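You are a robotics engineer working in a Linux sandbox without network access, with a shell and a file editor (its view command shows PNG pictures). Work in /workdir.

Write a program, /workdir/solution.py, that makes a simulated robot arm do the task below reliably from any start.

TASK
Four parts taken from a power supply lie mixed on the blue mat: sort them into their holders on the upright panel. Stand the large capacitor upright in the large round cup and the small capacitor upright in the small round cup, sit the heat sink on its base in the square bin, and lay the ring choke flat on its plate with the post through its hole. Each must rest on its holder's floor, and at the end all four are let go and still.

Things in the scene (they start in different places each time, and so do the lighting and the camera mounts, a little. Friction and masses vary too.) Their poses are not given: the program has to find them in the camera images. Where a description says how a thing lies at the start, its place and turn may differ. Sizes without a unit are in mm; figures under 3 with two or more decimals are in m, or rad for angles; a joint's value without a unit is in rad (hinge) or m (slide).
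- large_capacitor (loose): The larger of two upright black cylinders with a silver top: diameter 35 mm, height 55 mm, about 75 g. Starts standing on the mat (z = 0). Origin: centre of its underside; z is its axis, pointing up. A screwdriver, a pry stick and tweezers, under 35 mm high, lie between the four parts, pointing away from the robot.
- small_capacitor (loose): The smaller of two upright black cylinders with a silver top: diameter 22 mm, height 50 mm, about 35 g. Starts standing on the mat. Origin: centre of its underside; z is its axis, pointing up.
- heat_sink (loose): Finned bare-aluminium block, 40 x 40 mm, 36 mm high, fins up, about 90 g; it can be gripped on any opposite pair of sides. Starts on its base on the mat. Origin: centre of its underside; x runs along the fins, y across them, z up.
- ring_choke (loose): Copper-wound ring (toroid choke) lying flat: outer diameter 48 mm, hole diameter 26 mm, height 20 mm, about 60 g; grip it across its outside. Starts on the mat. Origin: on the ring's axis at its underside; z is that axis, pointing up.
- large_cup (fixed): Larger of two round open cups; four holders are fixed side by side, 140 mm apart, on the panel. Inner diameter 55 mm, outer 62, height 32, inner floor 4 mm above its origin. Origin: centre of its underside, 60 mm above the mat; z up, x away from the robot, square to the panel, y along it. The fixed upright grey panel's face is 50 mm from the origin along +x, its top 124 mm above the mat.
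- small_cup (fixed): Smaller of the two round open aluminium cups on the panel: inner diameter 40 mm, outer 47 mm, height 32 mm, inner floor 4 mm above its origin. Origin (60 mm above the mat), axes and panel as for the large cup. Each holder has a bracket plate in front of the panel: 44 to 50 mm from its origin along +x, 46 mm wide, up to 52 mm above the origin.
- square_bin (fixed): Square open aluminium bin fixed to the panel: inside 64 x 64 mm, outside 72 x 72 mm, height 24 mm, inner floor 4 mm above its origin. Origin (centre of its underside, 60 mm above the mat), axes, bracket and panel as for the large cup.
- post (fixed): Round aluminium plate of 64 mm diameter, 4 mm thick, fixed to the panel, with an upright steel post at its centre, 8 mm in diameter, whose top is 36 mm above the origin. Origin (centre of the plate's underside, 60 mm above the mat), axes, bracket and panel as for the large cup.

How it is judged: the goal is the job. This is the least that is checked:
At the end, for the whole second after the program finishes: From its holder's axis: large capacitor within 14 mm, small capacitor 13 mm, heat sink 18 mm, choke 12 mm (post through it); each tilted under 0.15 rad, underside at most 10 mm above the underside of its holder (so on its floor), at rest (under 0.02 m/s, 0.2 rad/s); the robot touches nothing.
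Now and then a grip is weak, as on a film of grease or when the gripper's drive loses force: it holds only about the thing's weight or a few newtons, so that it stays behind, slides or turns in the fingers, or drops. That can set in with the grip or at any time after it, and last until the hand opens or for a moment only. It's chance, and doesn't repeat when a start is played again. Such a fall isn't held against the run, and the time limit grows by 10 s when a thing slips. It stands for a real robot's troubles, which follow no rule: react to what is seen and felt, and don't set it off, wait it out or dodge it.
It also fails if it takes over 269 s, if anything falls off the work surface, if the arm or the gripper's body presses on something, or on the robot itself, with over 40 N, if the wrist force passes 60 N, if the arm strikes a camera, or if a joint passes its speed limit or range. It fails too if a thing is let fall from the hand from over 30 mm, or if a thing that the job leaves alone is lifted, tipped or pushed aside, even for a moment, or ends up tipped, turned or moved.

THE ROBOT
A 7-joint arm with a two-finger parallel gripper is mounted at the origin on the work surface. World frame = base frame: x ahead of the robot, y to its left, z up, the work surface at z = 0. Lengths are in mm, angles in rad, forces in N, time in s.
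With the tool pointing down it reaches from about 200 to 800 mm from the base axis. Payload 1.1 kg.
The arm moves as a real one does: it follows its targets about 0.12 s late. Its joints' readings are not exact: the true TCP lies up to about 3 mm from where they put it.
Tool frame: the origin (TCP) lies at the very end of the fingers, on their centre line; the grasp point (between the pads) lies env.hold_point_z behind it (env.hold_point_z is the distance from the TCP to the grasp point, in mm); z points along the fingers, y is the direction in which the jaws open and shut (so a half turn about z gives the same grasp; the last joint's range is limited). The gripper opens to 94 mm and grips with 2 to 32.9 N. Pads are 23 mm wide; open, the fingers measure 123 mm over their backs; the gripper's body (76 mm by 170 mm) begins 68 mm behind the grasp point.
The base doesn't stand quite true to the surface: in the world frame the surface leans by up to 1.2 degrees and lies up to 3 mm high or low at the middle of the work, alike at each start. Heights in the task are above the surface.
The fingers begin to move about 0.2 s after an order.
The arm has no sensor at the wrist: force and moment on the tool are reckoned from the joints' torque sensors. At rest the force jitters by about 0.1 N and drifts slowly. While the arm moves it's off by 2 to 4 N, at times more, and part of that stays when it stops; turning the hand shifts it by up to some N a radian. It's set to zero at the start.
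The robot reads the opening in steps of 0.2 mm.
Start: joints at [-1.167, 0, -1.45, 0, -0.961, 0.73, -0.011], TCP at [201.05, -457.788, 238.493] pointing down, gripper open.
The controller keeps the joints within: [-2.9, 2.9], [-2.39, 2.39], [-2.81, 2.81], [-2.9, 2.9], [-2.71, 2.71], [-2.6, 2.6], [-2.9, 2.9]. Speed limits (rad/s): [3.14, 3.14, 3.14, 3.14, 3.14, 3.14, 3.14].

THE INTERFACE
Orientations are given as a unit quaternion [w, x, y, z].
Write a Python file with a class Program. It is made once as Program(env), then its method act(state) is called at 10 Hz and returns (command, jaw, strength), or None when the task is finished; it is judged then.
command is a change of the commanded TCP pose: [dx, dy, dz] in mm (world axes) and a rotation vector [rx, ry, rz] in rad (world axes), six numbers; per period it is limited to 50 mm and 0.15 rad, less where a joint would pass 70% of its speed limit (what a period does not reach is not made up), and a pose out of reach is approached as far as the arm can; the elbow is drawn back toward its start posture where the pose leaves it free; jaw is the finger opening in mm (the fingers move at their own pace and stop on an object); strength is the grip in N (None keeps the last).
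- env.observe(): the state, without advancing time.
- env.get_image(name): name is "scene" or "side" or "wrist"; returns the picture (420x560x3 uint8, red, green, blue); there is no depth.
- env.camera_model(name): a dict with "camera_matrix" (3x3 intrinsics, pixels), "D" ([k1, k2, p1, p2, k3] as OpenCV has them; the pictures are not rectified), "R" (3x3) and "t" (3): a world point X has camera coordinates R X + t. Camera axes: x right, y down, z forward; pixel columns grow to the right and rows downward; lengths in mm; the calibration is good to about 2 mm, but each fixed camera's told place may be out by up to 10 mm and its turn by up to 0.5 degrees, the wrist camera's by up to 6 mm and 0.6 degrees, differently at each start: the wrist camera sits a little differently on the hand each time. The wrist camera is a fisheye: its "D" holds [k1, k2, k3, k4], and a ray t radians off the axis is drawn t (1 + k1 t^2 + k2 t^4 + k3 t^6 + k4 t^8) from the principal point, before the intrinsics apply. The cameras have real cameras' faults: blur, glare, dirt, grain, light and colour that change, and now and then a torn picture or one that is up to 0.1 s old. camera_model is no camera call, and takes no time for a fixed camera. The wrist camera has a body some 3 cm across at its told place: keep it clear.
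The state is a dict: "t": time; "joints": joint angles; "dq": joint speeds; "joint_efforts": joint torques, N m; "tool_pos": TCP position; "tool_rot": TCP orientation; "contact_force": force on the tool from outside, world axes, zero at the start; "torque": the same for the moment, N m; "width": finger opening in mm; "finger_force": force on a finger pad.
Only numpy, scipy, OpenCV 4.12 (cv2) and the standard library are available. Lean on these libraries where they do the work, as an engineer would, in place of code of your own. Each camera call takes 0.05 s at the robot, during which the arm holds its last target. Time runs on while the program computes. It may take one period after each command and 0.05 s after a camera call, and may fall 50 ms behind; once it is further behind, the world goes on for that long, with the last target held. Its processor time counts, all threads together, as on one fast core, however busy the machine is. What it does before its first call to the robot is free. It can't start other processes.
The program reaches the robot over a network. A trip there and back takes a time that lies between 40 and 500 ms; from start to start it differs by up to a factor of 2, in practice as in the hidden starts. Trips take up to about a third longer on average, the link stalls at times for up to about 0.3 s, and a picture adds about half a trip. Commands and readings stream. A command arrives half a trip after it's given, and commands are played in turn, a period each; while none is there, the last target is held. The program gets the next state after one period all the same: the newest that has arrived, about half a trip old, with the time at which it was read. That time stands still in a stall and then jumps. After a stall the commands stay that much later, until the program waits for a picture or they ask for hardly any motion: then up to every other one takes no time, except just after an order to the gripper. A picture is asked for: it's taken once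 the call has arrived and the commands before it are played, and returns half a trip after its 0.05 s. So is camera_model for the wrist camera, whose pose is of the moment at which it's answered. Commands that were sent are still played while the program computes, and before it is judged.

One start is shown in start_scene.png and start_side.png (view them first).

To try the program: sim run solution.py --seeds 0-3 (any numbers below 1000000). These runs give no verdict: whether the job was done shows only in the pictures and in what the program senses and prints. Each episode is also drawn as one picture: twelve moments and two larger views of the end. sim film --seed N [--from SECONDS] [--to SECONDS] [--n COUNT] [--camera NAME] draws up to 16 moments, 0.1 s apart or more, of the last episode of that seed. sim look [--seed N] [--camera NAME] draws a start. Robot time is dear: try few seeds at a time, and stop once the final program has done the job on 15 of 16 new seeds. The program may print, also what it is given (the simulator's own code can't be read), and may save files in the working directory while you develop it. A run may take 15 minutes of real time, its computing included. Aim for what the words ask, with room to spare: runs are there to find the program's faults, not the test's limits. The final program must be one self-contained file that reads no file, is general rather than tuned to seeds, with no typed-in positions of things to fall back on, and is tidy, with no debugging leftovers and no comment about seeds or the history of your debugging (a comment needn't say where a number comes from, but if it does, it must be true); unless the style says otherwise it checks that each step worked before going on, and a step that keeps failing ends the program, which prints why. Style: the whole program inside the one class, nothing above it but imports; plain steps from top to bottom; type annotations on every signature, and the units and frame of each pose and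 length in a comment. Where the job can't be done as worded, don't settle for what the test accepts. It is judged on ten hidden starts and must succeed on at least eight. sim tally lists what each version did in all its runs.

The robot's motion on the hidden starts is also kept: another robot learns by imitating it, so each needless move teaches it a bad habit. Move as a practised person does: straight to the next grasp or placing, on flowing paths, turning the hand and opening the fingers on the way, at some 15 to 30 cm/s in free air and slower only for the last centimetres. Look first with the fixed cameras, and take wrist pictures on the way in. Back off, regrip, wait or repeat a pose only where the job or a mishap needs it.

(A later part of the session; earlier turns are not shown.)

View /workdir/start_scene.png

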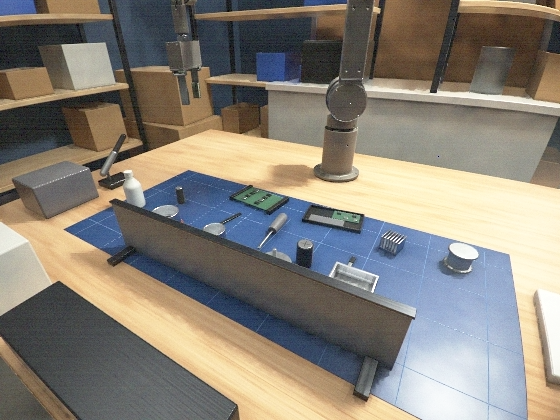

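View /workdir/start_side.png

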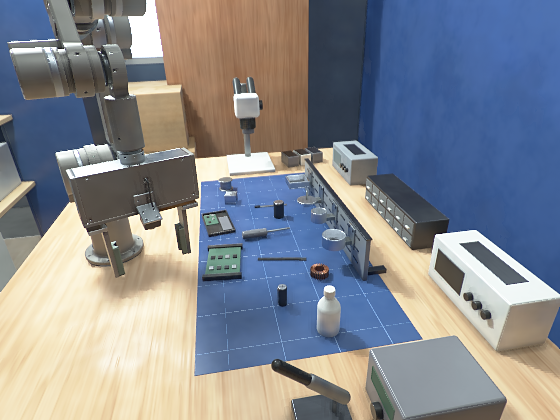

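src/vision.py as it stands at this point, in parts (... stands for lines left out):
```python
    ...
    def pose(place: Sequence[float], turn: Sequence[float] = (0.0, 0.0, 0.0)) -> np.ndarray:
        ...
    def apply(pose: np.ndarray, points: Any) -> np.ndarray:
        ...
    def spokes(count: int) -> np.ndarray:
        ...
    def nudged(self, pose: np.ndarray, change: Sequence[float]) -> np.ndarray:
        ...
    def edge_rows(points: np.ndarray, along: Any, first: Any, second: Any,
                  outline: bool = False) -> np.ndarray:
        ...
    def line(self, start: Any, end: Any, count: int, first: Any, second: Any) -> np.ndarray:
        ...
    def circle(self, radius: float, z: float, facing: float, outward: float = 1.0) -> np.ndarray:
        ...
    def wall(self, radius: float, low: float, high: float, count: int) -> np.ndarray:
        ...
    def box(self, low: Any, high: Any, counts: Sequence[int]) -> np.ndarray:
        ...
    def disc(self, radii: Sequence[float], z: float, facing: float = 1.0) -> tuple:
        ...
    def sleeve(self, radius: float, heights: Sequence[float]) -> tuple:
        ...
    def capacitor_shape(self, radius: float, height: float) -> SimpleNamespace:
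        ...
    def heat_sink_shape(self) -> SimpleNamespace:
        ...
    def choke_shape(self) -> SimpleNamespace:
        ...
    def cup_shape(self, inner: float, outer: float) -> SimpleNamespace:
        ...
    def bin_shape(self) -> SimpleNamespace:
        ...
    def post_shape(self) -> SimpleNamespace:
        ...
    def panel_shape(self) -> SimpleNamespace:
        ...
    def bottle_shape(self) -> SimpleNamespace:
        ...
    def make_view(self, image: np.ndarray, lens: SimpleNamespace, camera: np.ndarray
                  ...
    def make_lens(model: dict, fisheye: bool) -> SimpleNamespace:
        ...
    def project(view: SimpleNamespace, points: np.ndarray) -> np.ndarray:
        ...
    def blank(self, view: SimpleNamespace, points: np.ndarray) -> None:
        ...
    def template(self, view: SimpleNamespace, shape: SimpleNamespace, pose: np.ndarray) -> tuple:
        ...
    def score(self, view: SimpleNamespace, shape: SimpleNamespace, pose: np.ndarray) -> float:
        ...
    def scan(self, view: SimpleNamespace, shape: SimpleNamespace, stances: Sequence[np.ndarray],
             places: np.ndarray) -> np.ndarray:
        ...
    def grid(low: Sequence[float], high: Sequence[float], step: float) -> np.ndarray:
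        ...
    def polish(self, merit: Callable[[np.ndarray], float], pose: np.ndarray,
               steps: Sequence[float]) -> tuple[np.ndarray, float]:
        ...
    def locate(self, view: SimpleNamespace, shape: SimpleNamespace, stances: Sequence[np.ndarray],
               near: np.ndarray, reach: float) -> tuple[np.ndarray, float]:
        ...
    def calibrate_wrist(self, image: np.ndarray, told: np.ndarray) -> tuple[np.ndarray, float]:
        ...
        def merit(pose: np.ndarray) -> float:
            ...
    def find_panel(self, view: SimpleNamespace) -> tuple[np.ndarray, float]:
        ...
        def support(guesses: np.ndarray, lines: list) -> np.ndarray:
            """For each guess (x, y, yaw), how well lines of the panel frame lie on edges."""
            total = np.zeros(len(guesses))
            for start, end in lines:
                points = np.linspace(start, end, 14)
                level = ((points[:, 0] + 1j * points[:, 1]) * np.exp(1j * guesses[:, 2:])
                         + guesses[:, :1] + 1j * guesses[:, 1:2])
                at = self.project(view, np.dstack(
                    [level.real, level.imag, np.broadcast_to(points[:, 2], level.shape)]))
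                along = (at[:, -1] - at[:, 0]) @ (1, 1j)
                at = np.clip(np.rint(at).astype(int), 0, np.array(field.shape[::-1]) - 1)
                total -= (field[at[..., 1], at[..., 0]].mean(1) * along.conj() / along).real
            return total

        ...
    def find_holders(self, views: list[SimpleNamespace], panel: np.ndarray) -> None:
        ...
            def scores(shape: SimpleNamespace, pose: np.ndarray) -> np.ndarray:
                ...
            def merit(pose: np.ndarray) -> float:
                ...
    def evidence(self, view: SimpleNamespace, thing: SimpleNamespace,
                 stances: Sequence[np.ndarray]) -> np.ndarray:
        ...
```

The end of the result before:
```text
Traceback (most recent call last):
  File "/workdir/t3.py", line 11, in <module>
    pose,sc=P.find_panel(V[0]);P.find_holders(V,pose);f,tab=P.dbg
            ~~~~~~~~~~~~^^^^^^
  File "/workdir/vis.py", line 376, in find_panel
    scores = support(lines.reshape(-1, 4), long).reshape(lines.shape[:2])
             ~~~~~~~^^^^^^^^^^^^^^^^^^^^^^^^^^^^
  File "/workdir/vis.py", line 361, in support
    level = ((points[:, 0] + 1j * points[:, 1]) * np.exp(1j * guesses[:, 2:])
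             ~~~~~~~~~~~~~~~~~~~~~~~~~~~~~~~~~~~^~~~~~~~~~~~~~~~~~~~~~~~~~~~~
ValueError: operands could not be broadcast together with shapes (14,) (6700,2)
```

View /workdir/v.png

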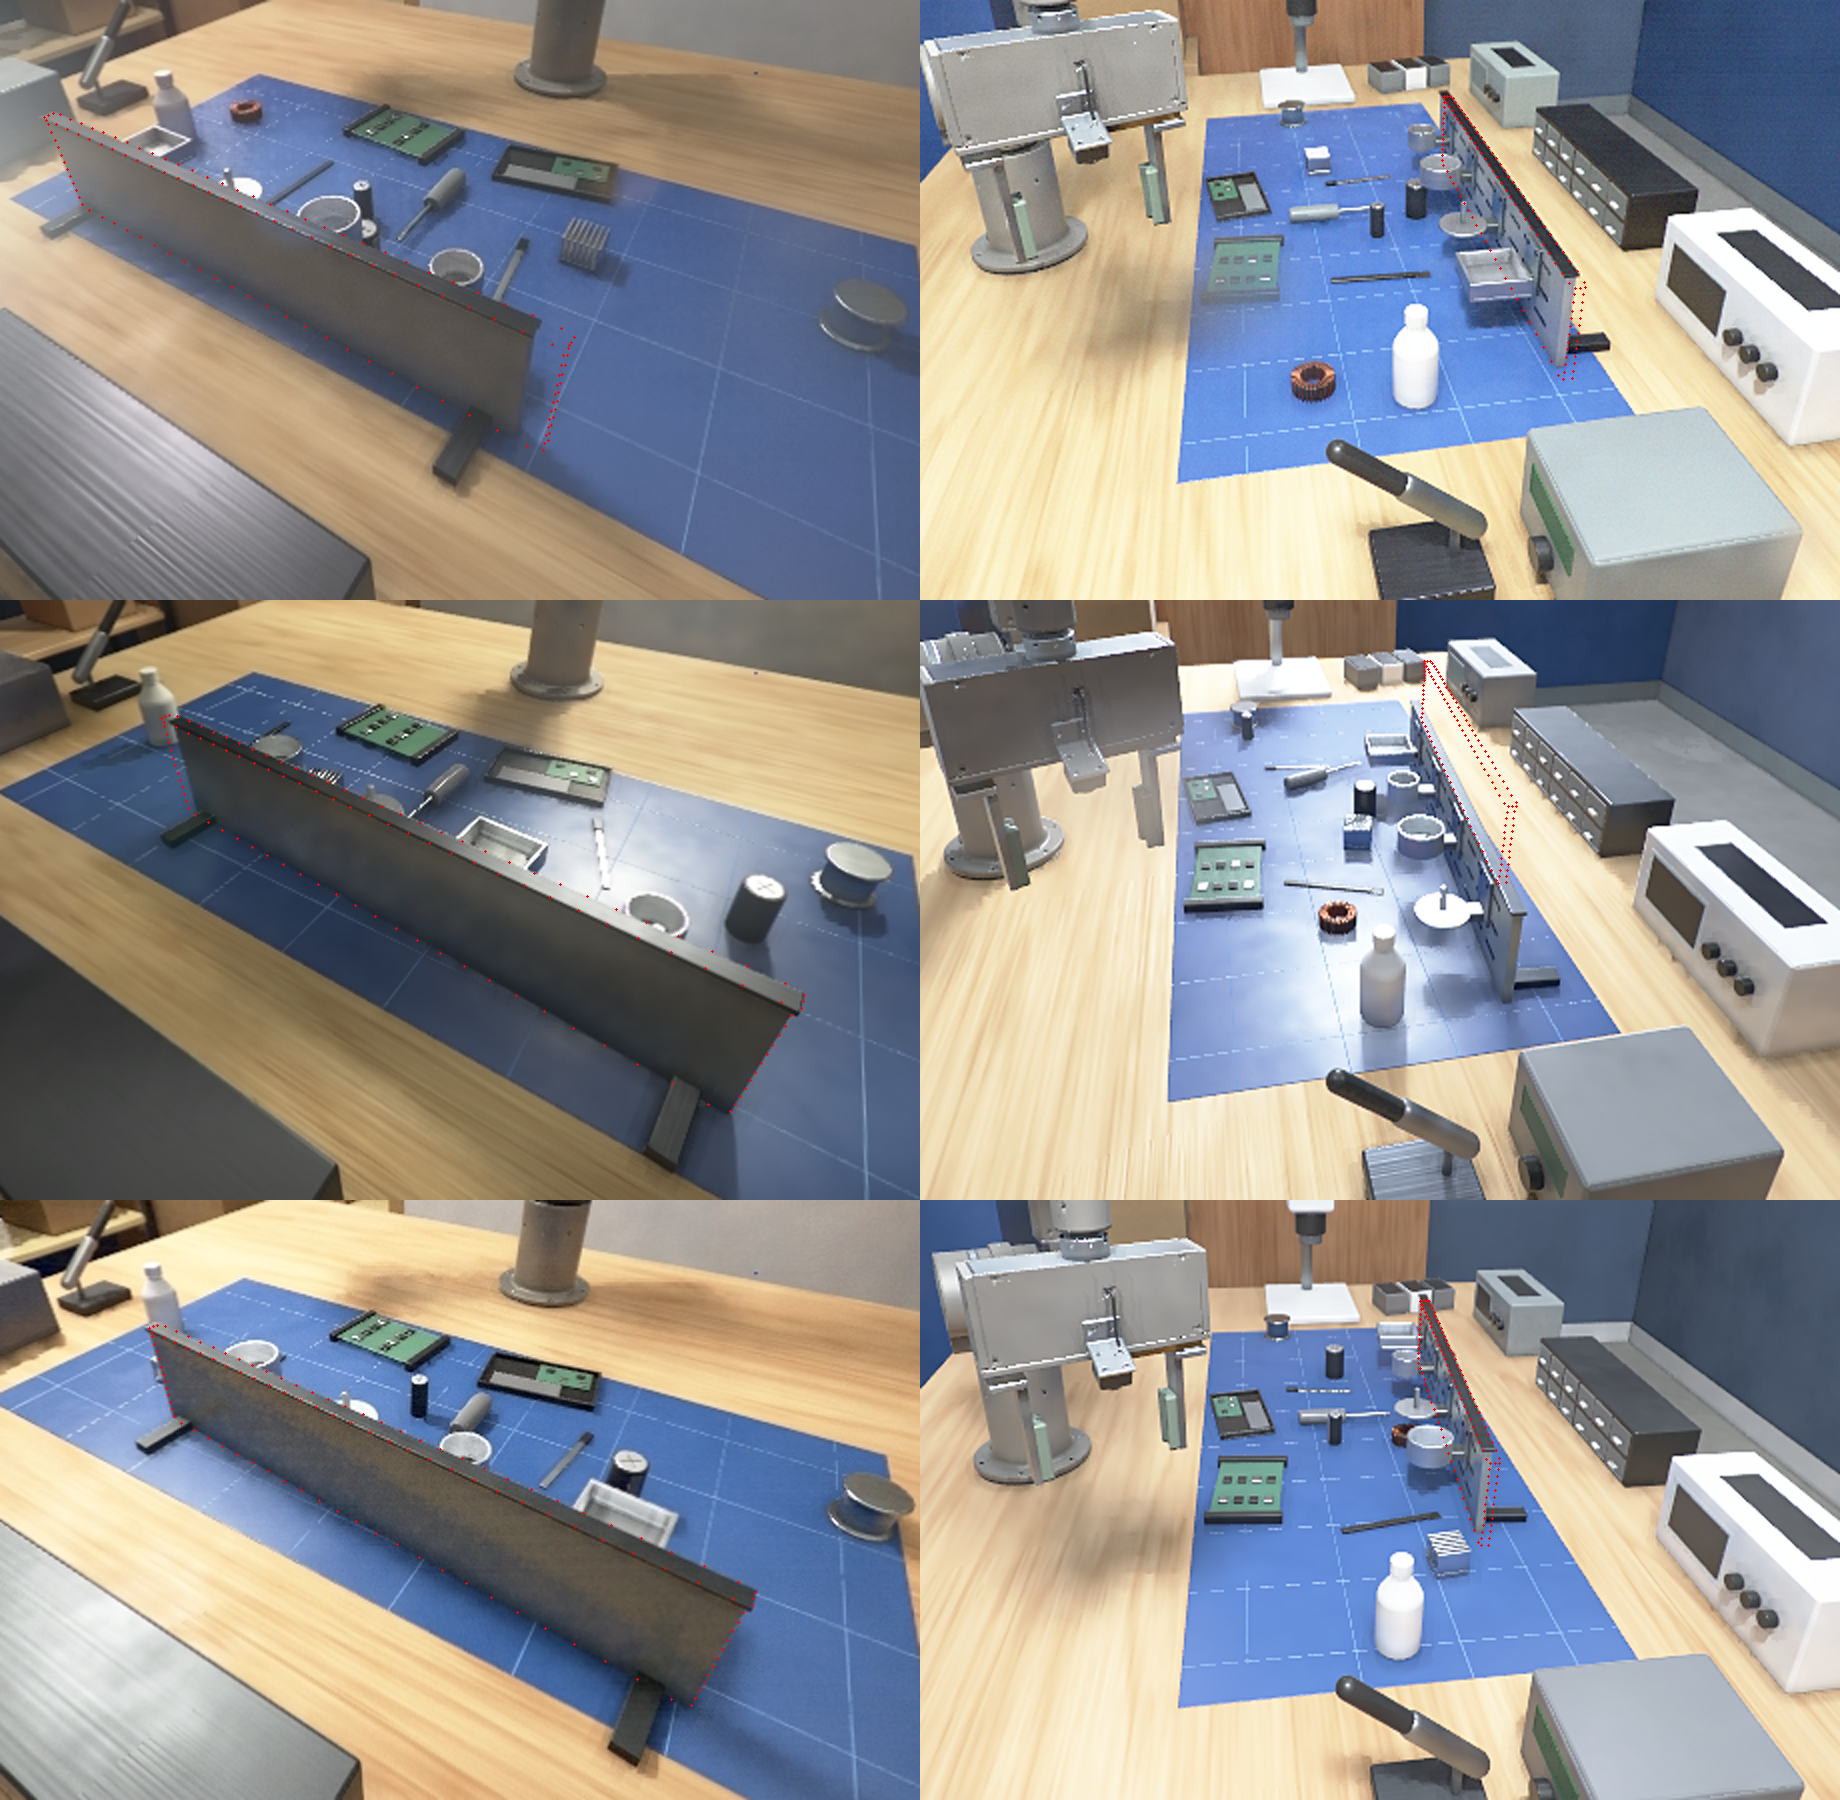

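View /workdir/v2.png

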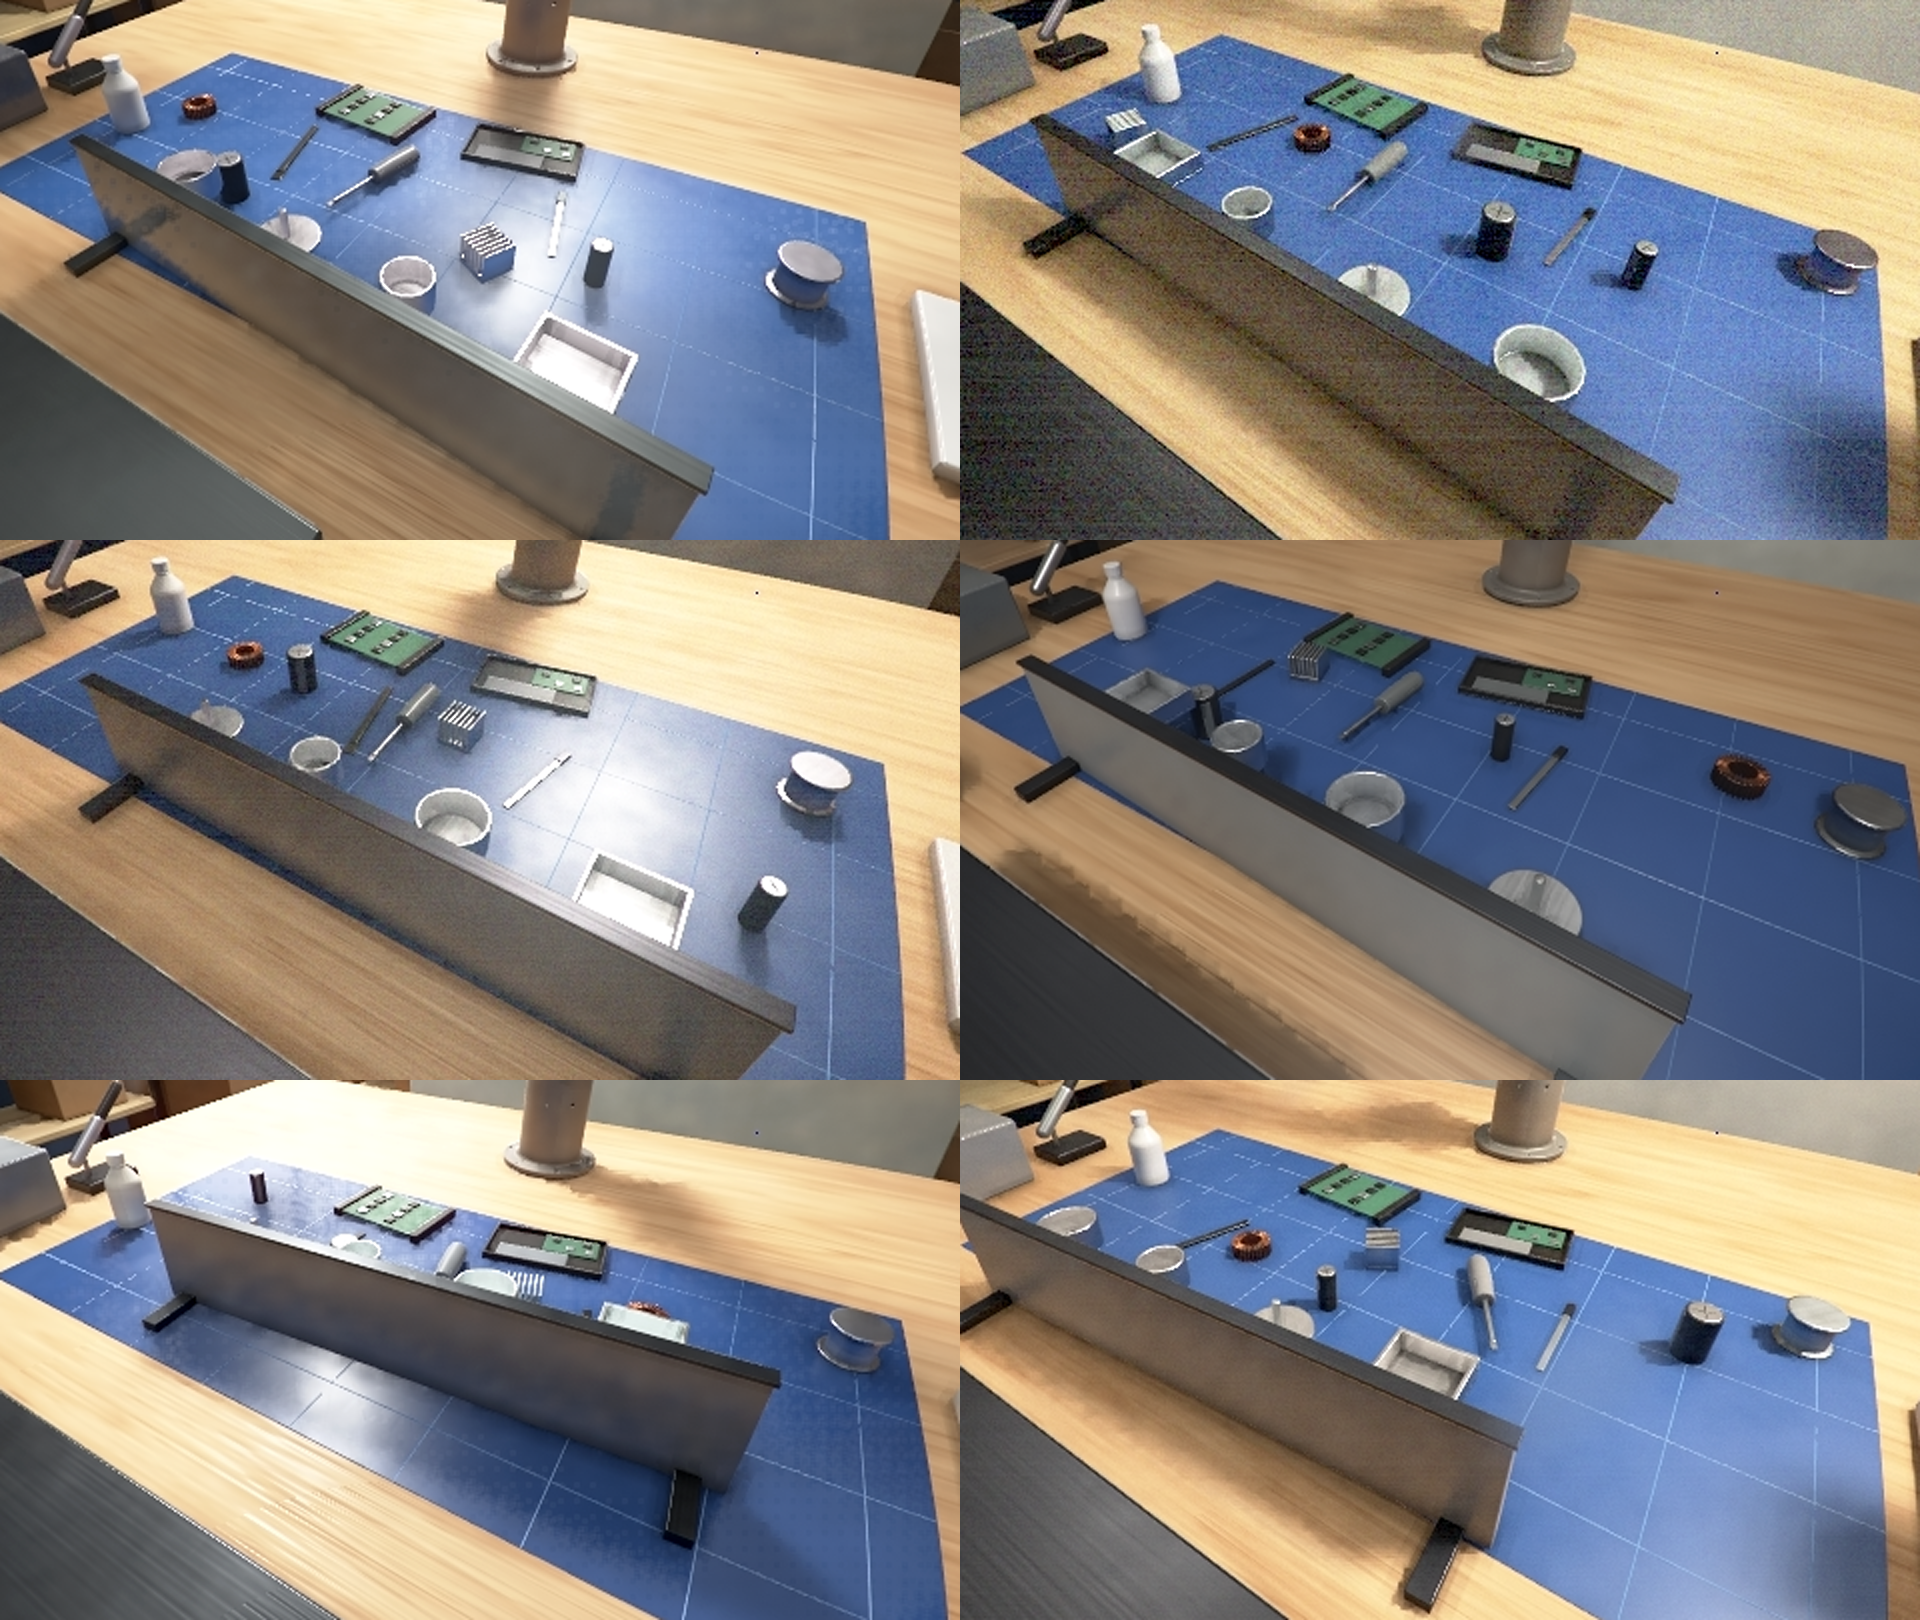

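```bash
cd /workdir; python3 - <<'E'
s=open('src/vision.py').read()
s=s.replace("np.exp(1j * guesses[:, 2:])","np.exp(1j * guesses[:, 3:])").replace("(x, y, yaw), how","(x, y, z, yaw), how").replace("np.broadcast_to(points[:, 2], level.shape)]","points[:, 2] + guesses[:, 2:3]]")
open('src/vision.py','w').write(s)
E
cat src/head.py src/stub.py src/vision.py > vis.py; python3 t3.py
```

```text
0 [array([621., -14.,   6.]), array([622., -17.,   1.])] [-0.096, -0.095] [-70, -210, 210, 70] [4.16 5.31] 0.52
     L [404. 216.] [1.57 1.33 0.  ] 2.4  2nd [388. 416.] [0.69 0.57 0.  ] 0.76
     S [400. 216.] [1.09 1.08 0.  ] 1.67  2nd [ 540. -296.] [0.43 1.51 0.42] 1.61
     H [440. 288.] [0.65 0.6  0.  ] 0.74  2nd [368. 428.] [0.44 0.7  0.  ] 0.63
     C [440.  24.] [1.45 1.53 0.  ] 2.48  2nd [416. 440.] [0.   0.54 0.  ] 0.29
     B [ 488. -400.] [0.75 0.84 0.82] 1.66  2nd [ 516. -340.] [0.76 0.32 0.01] 0.57
1 [array([564., 105.,  -4.]), array([562.,  97.,  -4.])] [0.096, 0.086] [-210, 70, -70, 210] [3.1  3.48] 0.46
     L [384. 280.] [1.62 1.4  0.  ] 2.53  2nd [ 316. -352.] [0.55 0.65 0.56] 1.01
     S [ 316. -340.] [0.98 1.43 1.24] 2.9  2nd [380. 276.] [1.04 1.1  0.  ] 1.64
     H [492.  16.] [0.64 0.7  0.  ] 0.85  2nd [380. 276.] [0.62 0.61 0.  ] 0.73
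     C [ 564. -156.] [0.   1.46 0.  ] 1.21  2nd [408. 464.] [-0.03  0.48  0.  ] 0.23
     B [ 508. -456.] [0.44 1.23 0.99] 1.9  2nd [ 524. -408.] [0.15 0.54 0.04] 0.29
2 [array([ 564., -120.,   -7.]), array([ 574., -120.,    3.])] [-0.076, -0.082] [-70, 70, 210, -210] [3.89 4.46] 0.47
     L [528.   8.] [0.92 1.02 0.21] 1.44  2nd [360. 336.] [0.56 0.73 0.  ] 0.79
     S [364. 340.] [1.32 0.92 0.  ] 1.74  2nd [524.   8.] [0.7  0.89 0.25] 1.09
     H [500. -88.] [0.51 0.7  0.65] 1.1  2nd [452. 116.] [0.54 0.5  0.  ] 0.54
     C [ 440. -256.] [1.14 1.29 1.09] 2.78  2nd [ 464. -212.] [0.54 0.04 0.  ] 0.29
     B [ 464. -412.] [0.71 0.34 0.72] 1.02  2nd [ 496. -468.] [-0.03  0.44  0.11] 0.19
3 [array([637.,   3.,   1.]), array([637.,   1.,  -5.])] [0.017, 0.018] [-70, 70, 210, -210] [4.02 4.84] 0.36
     L [ 548. -356.] [1.05 1.4  0.48] 2.18  2nd [552. -48.] [0.73 0.78 0.  ] 1.01
     S [552. -48.] [1.51 1.45 0.  ] 2.46  2nd [ 544. -360.] [1.04 1.03 0.71] 2.03
     H [416. 152.] [0.54 0.8  0.  ] 0.83  2nd [448. 400.] [0.46 0.69 0.  ] 0.66
     C [520. 172.] [0.91 1.25 0.  ] 1.66  2nd [508. 120.] [-0.03  0.67  0.  ] 0.42
     B [ 484. -416.] [0.67 0.34 0.76] 1.02  2nd [ 540. -340.] [0.3  0.38 0.  ] 0.18
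4 [array([643.,  56.,   7.]), array([639.,  47.,   0.])] [-0.079, -0.08] [-210, 70, 210, -70] [3.53 4.39] 0.45
     L [ 556. -172.] [1.33 1.44 0.  ] 2.27  2nd [ 432. -380.] [0.55 0.54 0.49] 0.83
     S [480. 244.] [1.34 1.16 0.  ] 2.0  2nd [ 552. -180.] [1.16 1.2  0.  ] 1.86
     H [516. 140.] [0.54 0.77 0.  ] 0.81  2nd [ 424. -376.] [0.43 0.51 0.38] 0.57
     C [ 428. -368.] [1.28 1.47 0.97] 2.97  2nd [484. 468.] [-0.06  0.5   0.  ] 0.25
     B [ 508. -424.] [0.46 0.89 0.97] 1.57  2nd [ 524. -376.] [ 0.08  0.52 -0.03] 0.27
5 [array([649.,  27.,   3.]), array([641.,  27.,   7.])] [-0.039, -0.038] [210, -70, -210, 70] [3.94 4.82] 0.39
     L [480. 140.] [1.55 1.31 0.  ] 2.36  2nd [ 432. -148.] [0.46 0.59 0.48] 0.78
     S [444. 276.] [1.33 1.1  0.  ] 1.93  2nd [480. 136.] [1.   1.01 0.  ] 1.51
     H [ 560. -336.] [0.74 0.73 0.17] 0.97  2nd [476. 152.] [0.48 0.64 0.  ] 0.62
     C [ 428. -140.] [1.38 1.35 0.75] 2.72  2nd [516. 460.] [-0.   0.5  0. ] 0.25
     B [ 456. -392.] [0.75 0.65 1.13] 1.78  2nd [ 488. -352.] [0.35 0.1  0.37] 0.22
6 [array([635.,  77.,   4.]), array([633.,  78.,   4.])] [-0.016, -0.027] [70, -70, 210, -210] [3.66 4.44] 0.27
     L [ 456. -156.] [1.5  1.54 1.4 ] 3.69  2nd [384. 404.] [0.8  0.49 0.  ] 0.78
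     S [ 456. -156.] [1.18 1.2  0.91] 2.54  2nd [536. 376.] [1.3 0.8 0. ] 1.59
     H [448.  68.] [0.92 0.74 0.  ] 1.16  2nd [ 464. -132.] [0.46 0.78 0.41] 0.9
     C [ 452. -264.] [1.46 1.39 0.94] 3.04  2nd [396. 440.] [0.04 0.59 0.  ] 0.34
     B [ 436. -420.] [0.44 1.11 0.94] 1.74  2nd [ 436. -368.] [0.12 0.51 0.09] 0.26
7 [array([639.,  17.,   2.]), array([635.,  19.,   1.])] [-0.056, -0.049] [70, -70, -210, 210] [4.15 5.32] 0.33
     L [ 564. -176.] [0.78 1.66 0.  ] 1.94  2nd [436. 124.] [0.58 0.67 0.  ] 0.75
     S [436. 128.] [1.41 1.19 0.  ] 2.11  2nd [ 556. -184.] [0.73 1.02 0.  ] 1.25
     H [ 408. -160.] [0.47 0.88 1.08] 1.69  2nd [ 568. -136.] [0.56 0.8  0.  ] 0.85
     C [356. 344.] [1.54 0.92 0.  ] 1.96  2nd [348. 292.] [0.08 0.55 0.  ] 0.3
     B [ 452. -452.] [0.76 1.11 0.47] 1.59  2nd [ 468. -404.] [0.29 0.46 0.12] 0.25
8 [array([543.,  41.,   0.]), array([535.,  31.,  -3.])] [0.048, 0.056] [70, -70, 210, -210] [3.63 4.52] 0.5
     L [484. -96.] [0.   1.6  0.86] 1.96  2nd [ 368. -344.] [0.55 0.71 0.57] 1.08
     S [ 376. -340.] [1.03 1.66 1.14] 3.08  2nd [ 480. -104.] [0.   1.08 0.89] 1.46
     H [436. 116.] [0.67 0.82 0.  ] 0.99  2nd [388. -32.] [0.53 0.72 0.  ] 0.75
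     C [404. 240.] [0.31 1.26 0.  ] 1.08  2nd [308.  40.] [0.49 0.08 0.  ] 0.24
     B [ 520. -452.] [0.11 1.5  1.03] 2.03  2nd [ 536. -404.] [ 0.    0.6  -0.03] 0.35
9 [array([645., -60.,  -2.]), array([641., -65.,   2.])] [0.062, 0.059] [-210, -70, 210, 70] [3.77 4.69] 0.4
     L [392. 328.] [1.54 1.19 0.  ] 2.23  2nd [524. -24.] [0.61 0.7  0.13] 0.81
     S [532. -20.] [1.49 1.37 0.16] 2.36  2nd [384. 324.] [0.94 1.03 0.  ] 1.47
     H [424. -12.] [0.74 0.9  0.  ] 1.14  2nd [312. 420.] [0.42 0.8  0.  ] 0.72
     C [ 500. -164.] [1.37 1.3  1.15] 3.07  2nd [436. 448.] [0.01 0.43 0.  ] 0.18
     B [ 436. -428.] [0.77 0.62 0.61] 1.25  2nd [ 440. -376.] [0.17 0.49 0.05] 0.24
10 [array([592.,  17.,   3.]), array([587.,  14.,  10.])] [-0.068, -0.068] [-70, 70, -210, 210] [3.95 4.64] 0.38
     L [ 508. -288.] [0.27 1.44 1.28] 2.25  2nd [388. 412.] [0.99 0.41 0.  ] 0.89
     S [428. 220.] [1.48 1.19 0.  ] 2.17  2nd [ 504. -280.] [0.4  1.04 0.96] 1.66
     H [484. -56.] [0.72 0.58 0.26] 0.81  2nd [ 504. -284.] [0.64 0.47 0.43] 0.79
     C [448.  28.] [1.43 0.94 0.  ] 1.87  2nd [408. 452.] [0.   0.56 0.  ] 0.31
     B [ 536. -444.] [0.31 0.97 0.87] 1.4  2nd [ 544. -392.] [0.   0.61 0.1 ] 0.36
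11 [array([567., -14.,   2.]), array([568., -14.,   9.])] [-0.093, -0.088] [70, -210, -70, 210] [3.76 4.62] 0.49
     L [ 396. -376.] [1.22 1.69 1.32] 3.47  2nd [396. 364.] [0.52 0.61 0.  ] 0.63
     S [ 392. -376.] [0.89 1.15 0.85] 2.14  2nd [400. 356.] [0.53 0.55 0.  ] 0.58
     H [516.  32.] [0.44 0.73 0.6 ] 1.02  2nd [ 396. -368.] [0.57 0.61 0.48] 0.92
     C [388. 368.] [1.49 1.17 0.  ] 2.16  2nd [ 496. -440.] [0.   0.44 0.3 ] 0.24
     B [ 500. -436.] [0.   1.28 0.9 ] 1.68  2nd [ 516. -388.] [ 0.    0.55 -0.01] 0.3
12 [array([656.,   5.,  -1.]), array([644.,   9.,   1.])] [-0.066, -0.054] [70, -210, 210, -70] [4.7  5.72] 0.5
     L [416. 380.] [1.44 1.11 0.  ] 2.05  2nd [548. 148.] [0.65 0.63 0.  ] 0.78
     S [548. 160.] [1.42 1.37 0.  ] 2.29  2nd [408. 376.] [0.92 1.02 0.  ] 1.44
     H [564.  52.] [0.44 1.04 0.  ] 0.98  2nd [ 496. -260.] [0.49 0.51 0.39] 0.64
     C [ 500. -260.] [1.24 1.41 1.3 ] 3.2  2nd [472. 456.] [-0.03  0.39  0.  ] 0.14
     B [ 508. -396.] [0.19 1.54 0.98] 2.03  2nd [ 524. -348.] [0.04 0.72 0.  ] 0.47
13 [array([581., -71.,   1.]), array([584., -76.,   6.])] [-0.049, -0.047] [-210, -70, 70, 210] [3.99 4.84] 0.4
     L [480.   4.] [0.82 0.72 0.  ] 1.04  2nd [568. -76.] [0.   1.05 0.  ] 0.8
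     S [488.  16.] [1.24 1.44 0.  ] 2.18  2nd [564. -68.] [0.   1.16 0.  ] 0.91
     H [ 520. -208.] [0.78 0.42 0.17] 0.7  2nd [444. 440.] [0.51 0.68 0.  ] 0.69
     C [468. 256.] [1.51 1.21 0.  ] 2.21  2nd [456. 204.] [0.1  0.62 0.  ] 0.37
     B [ 508. -460.] [0.36 0.77 0.96] 1.34  2nd [624. 252.] [0.07 0.47 0.  ] 0.22
14 [array([631., -38.,  -3.]), array([629., -42.,  -8.])] [0.083, 0.082] [-70, 70, -210, 210] [3.49 4.21] 0.49
     L [512. 200.] [1.37 1.1  0.  ] 1.97  2nd [ 468. -264.] [0.57 0.3  0.62] 0.74
     S [ 468. -260.] [1.02 0.74 1.41] 2.43  2nd [508. 196.] [1.12 1.16 0.  ] 1.77
     H [ 556. -208.] [0.84 0.43 0.  ] 0.78  2nd [512. 204.] [0.42 0.6  0.  ] 0.53
     C [496.  76.] [1.47 1.16 0.  ] 2.12  2nd [416. 444.] [0.06 0.38 0.  ] 0.13
     B [ 436. -392.] [0.62 1.26 0.57] 1.71  2nd [656. 372.] [-0.    0.73  0.  ] 0.48
15 [array([616.,  63.,  -4.]), array([619.,  68.,  -3.])] [-0.092, -0.092] [-70, -210, 70, 210] [3.66 4.68] 0.51
     L [ 416. -168.] [1.25 1.36 1.29] 3.15  2nd [ 348. -252.] [0.48 0.5  0.49] 0.73
     S [ 344. -256.] [1.   1.25 1.19] 2.7  2nd [ 416. -176.] [1.1  1.17 1.1 ] 2.61
     H [476. 180.] [0.71 1.09 0.  ] 1.3  2nd [ 412. -168.] [0.59 0.59 0.39] 0.81
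     C [552. 360.] [1.21 0.44 0.  ] 1.15  2nd [456. 444.] [0.   0.41 0.  ] 0.16
     B [ 472. -388.] [0.65 1.31 0.83] 2.04  2nd [ 476. -336.] [-0.02  0.59  0.01] 0.34
16 [array([609., -90., -10.]), array([ 606., -104.,    4.])] [-0.03, -0.025] [70, 210, -210, -70] [3.94 4.73] 0.45
     L [576. -16.] [0.   1.22 0.  ] 0.97  2nd [504. -72.] [0.41 0.69 0.57] 0.92
     S [504. -68.] [1.03 1.35 1.08] 2.72  2nd [568. -24.] [0.   1.13 0.  ] 0.88
     H [444. 180.] [0.59 1.15 0.  ] 1.24  2nd [396. -48.] [0.37 0.81 0.  ] 0.68
     C [ 380. -384.] [1.21 1.59 1.17] 3.21  2nd [464. 440.] [0.01 0.5  0.  ] 0.25
     B [ 488. -412.] [0.37 1.17 0.94] 1.72  2nd [ 492. -360.] [-0.01  0.73 -0.01] 0.48
17 [array([627., -26.,   2.]), array([615., -26.,  -2.])] [-0.019, -0.02] [210, 70, -210, -70] [3.88 4.56] 0.43
     L [420. 328.] [1.56 1.23 0.  ] 2.29  2nd [516.  88.] [0.65 0.7  0.  ] 0.86
     S [516. 100.] [1.54 1.33 0.  ] 2.37  2nd [416. 328.] [0.94 1.04 0.  ] 1.48
     H [508. -60.] [0.6  0.63 0.32] 0.81  2nd [ 356. -364.] [0.37 0.64 0.44] 0.7
     C [ 356. -360.] [1.21 1.45 1.34] 3.25  2nd [ 388. -320.] [ 0.55 -0.02 -0.01] 0.3
     B [ 484. -448.] [0.64 0.73 0.81] 1.43  2nd [ 500. -400.] [0.09 0.49 0.12] 0.24
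18 [array([558.,  72.,  -6.]), array([556.,  74.,   7.])] [-0.084, -0.084] [-210, 210, 70, -70] [3.26 3.59] 0.51
     L [448. 356.] [1.52 0.69 0.  ] 1.71  2nd [ 492. -412.] [0.33 0.56 0.54] 0.68
     S [452. 356.] [0.94 0.9  0.  ] 1.34  2nd [500. 144.] [0.2  1.17 0.  ] 0.92
     H [ 492. -120.] [0.   0.75 0.87] 1.12  2nd [ 468. -232.] [0.59 0.56 0.32] 0.71
     C [ 480. -220.] [0.   1.46 0.94] 1.9  2nd [608. 344.] [0.   0.35 0.  ] 0.1
     B [ 492. -416.] [0.3  0.95 1.01] 1.51  2nd [ 500. -364.] [0.   0.66 0.02] 0.41
19 [array([570.,  51.,   3.]), array([573.,  50.,   0.])] [-0.085, -0.084] [-210, 70, 210, -70] [3.77 4.67] 0.39
     L [472. 252.] [1.05 1.56 0.  ] 2.12  2nd [436.  -4.] [0.61 0.84 0.  ] 0.95
     S [444.   0.] [1.5  1.23 0.  ] 2.23  2nd [464. 252.] [0.69 1.21 0.  ] 1.4
     H [ 540. -316.] [0.   1.   0.44] 0.94  2nd [300. 388.] [0.37 0.77 0.  ] 0.65
     C [556.  -8.] [0.   0.57 0.  ] 0.32  2nd [420. 448.] [0.02 0.54 0.  ] 0.29
     B [ 460. -436.] [0.24 1.36 0.97] 1.83  2nd [ 476. -388.] [ 0.05  0.71 -0.01] 0.46
20 [array([601.,  66.,   4.]), array([600.,  66.,  -5.])] [-0.003, 0.013] [210, -70, 70, -210] [3.76 4.5 ] 0.44
     L [348. 248.] [1.51 1.17 0.  ] 2.18  2nd [ 512. -468.] [0.34 0.62 0.49] 0.7
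     S [448. -24.] [1.37 1.05 0.  ] 1.92  2nd [348. 244.] [1.1  1.15 0.  ] 1.74
     H [ 424. -100.] [0.65 1.05 0.  ] 1.2  2nd [ 444. -324.] [0.44 0.64 0.4 ] 0.73
     C [ 448. -320.] [1.51 1.35 1.39] 3.5  2nd [ 472. -276.] [ 0.62  0.02 -0.06] 0.37
     B [ 516. -464.] [0.2  1.43 0.82] 1.75  2nd [ 532. -416.] [ 0.01  0.65 -0.01] 0.4
21 [array([588.,  92.,   7.]), array([585.,  89.,  -7.])] [-0.077, -0.085] [70, 210, -70, -210] [3.09 3.83] 0.52
     L [492. 152.] [0.85 1.28 0.  ] 1.64  2nd [ 392. -192.] [0.57 0.7  0.65] 1.18
     S [ 392. -196.] [0.93 1.39 1.47] 3.05  2nd [492. 148.] [0.52 0.98 0.  ] 1.0
     H [ 548. -372.] [0.55 0.32 0.69] 0.81  2nd [304. 408.] [0.34 0.7  0.  ] 0.55
     C [408. 312.] [1.33 1.34 0.  ] 2.17  2nd [396. 260.] [0.05 0.55 0.  ] 0.3
     B [ 496. -460.] [0.61 0.66 0.45] 0.97  2nd [ 512. -412.] [0.48 0.29 0.14] 0.27
22 [array([600.,  73.,  -2.]), array([604.,  70.,   5.])] [0.033, 0.037] [-70, -210, 70, 210] [3.76 4.61] 0.4
     L [464. -36.] [1.45 1.6  0.  ] 2.55  2nd [404. 172.] [0.63 0.69 0.  ] 0.83
     S [404. 184.] [1.38 1.34 0.  ] 2.22  2nd [464. -48.] [1.22 1.06 0.  ] 1.78
     H [544. 204.] [0.56 0.89 0.  ] 0.94  2nd [444. 420.] [0.46 0.75 0.  ] 0.71
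     C [ 508. -332.] [1.25 1.41 1.26] 3.17  2nd [ 532. -288.] [ 0.46 -0.12 -0.02] 0.21
     B [ 540. -452.] [0.87 0.63 0.31] 1.06  2nd [ 556. -404.] [0.53 0.37 0.13] 0.4
23 [array([620.,  62.,   0.]), array([613.,  53.,  -2.])] [-0.079, -0.071] [70, 210, -210, -70] [4.55 5.37] 0.32
     L [ 520. -304.] [1.16 1.31 0.85] 2.56  2nd [520. -32.] [0.58 0.68 0.21] 0.76
     S [520. -20.] [1.46 1.47 0.34] 2.52  2nd [ 516. -300.] [1.01 0.9  0.77] 1.94
     H [ 456. -184.] [0.7  0.91 1.02] 1.89  2nd [420. 264.] [0.55 0.61 0.  ] 0.66
     C [412. 272.] [1.61 1.33 0.  ] 2.44  2nd [ 500. -436.] [-0.02  0.41  0.32] 0.23
     B [ 492. -440.] [0.7  1.09 0.28] 1.32  2nd [ 508. -392.] [0.33 0.54 0.14] 0.37
1.3882827758789062
```

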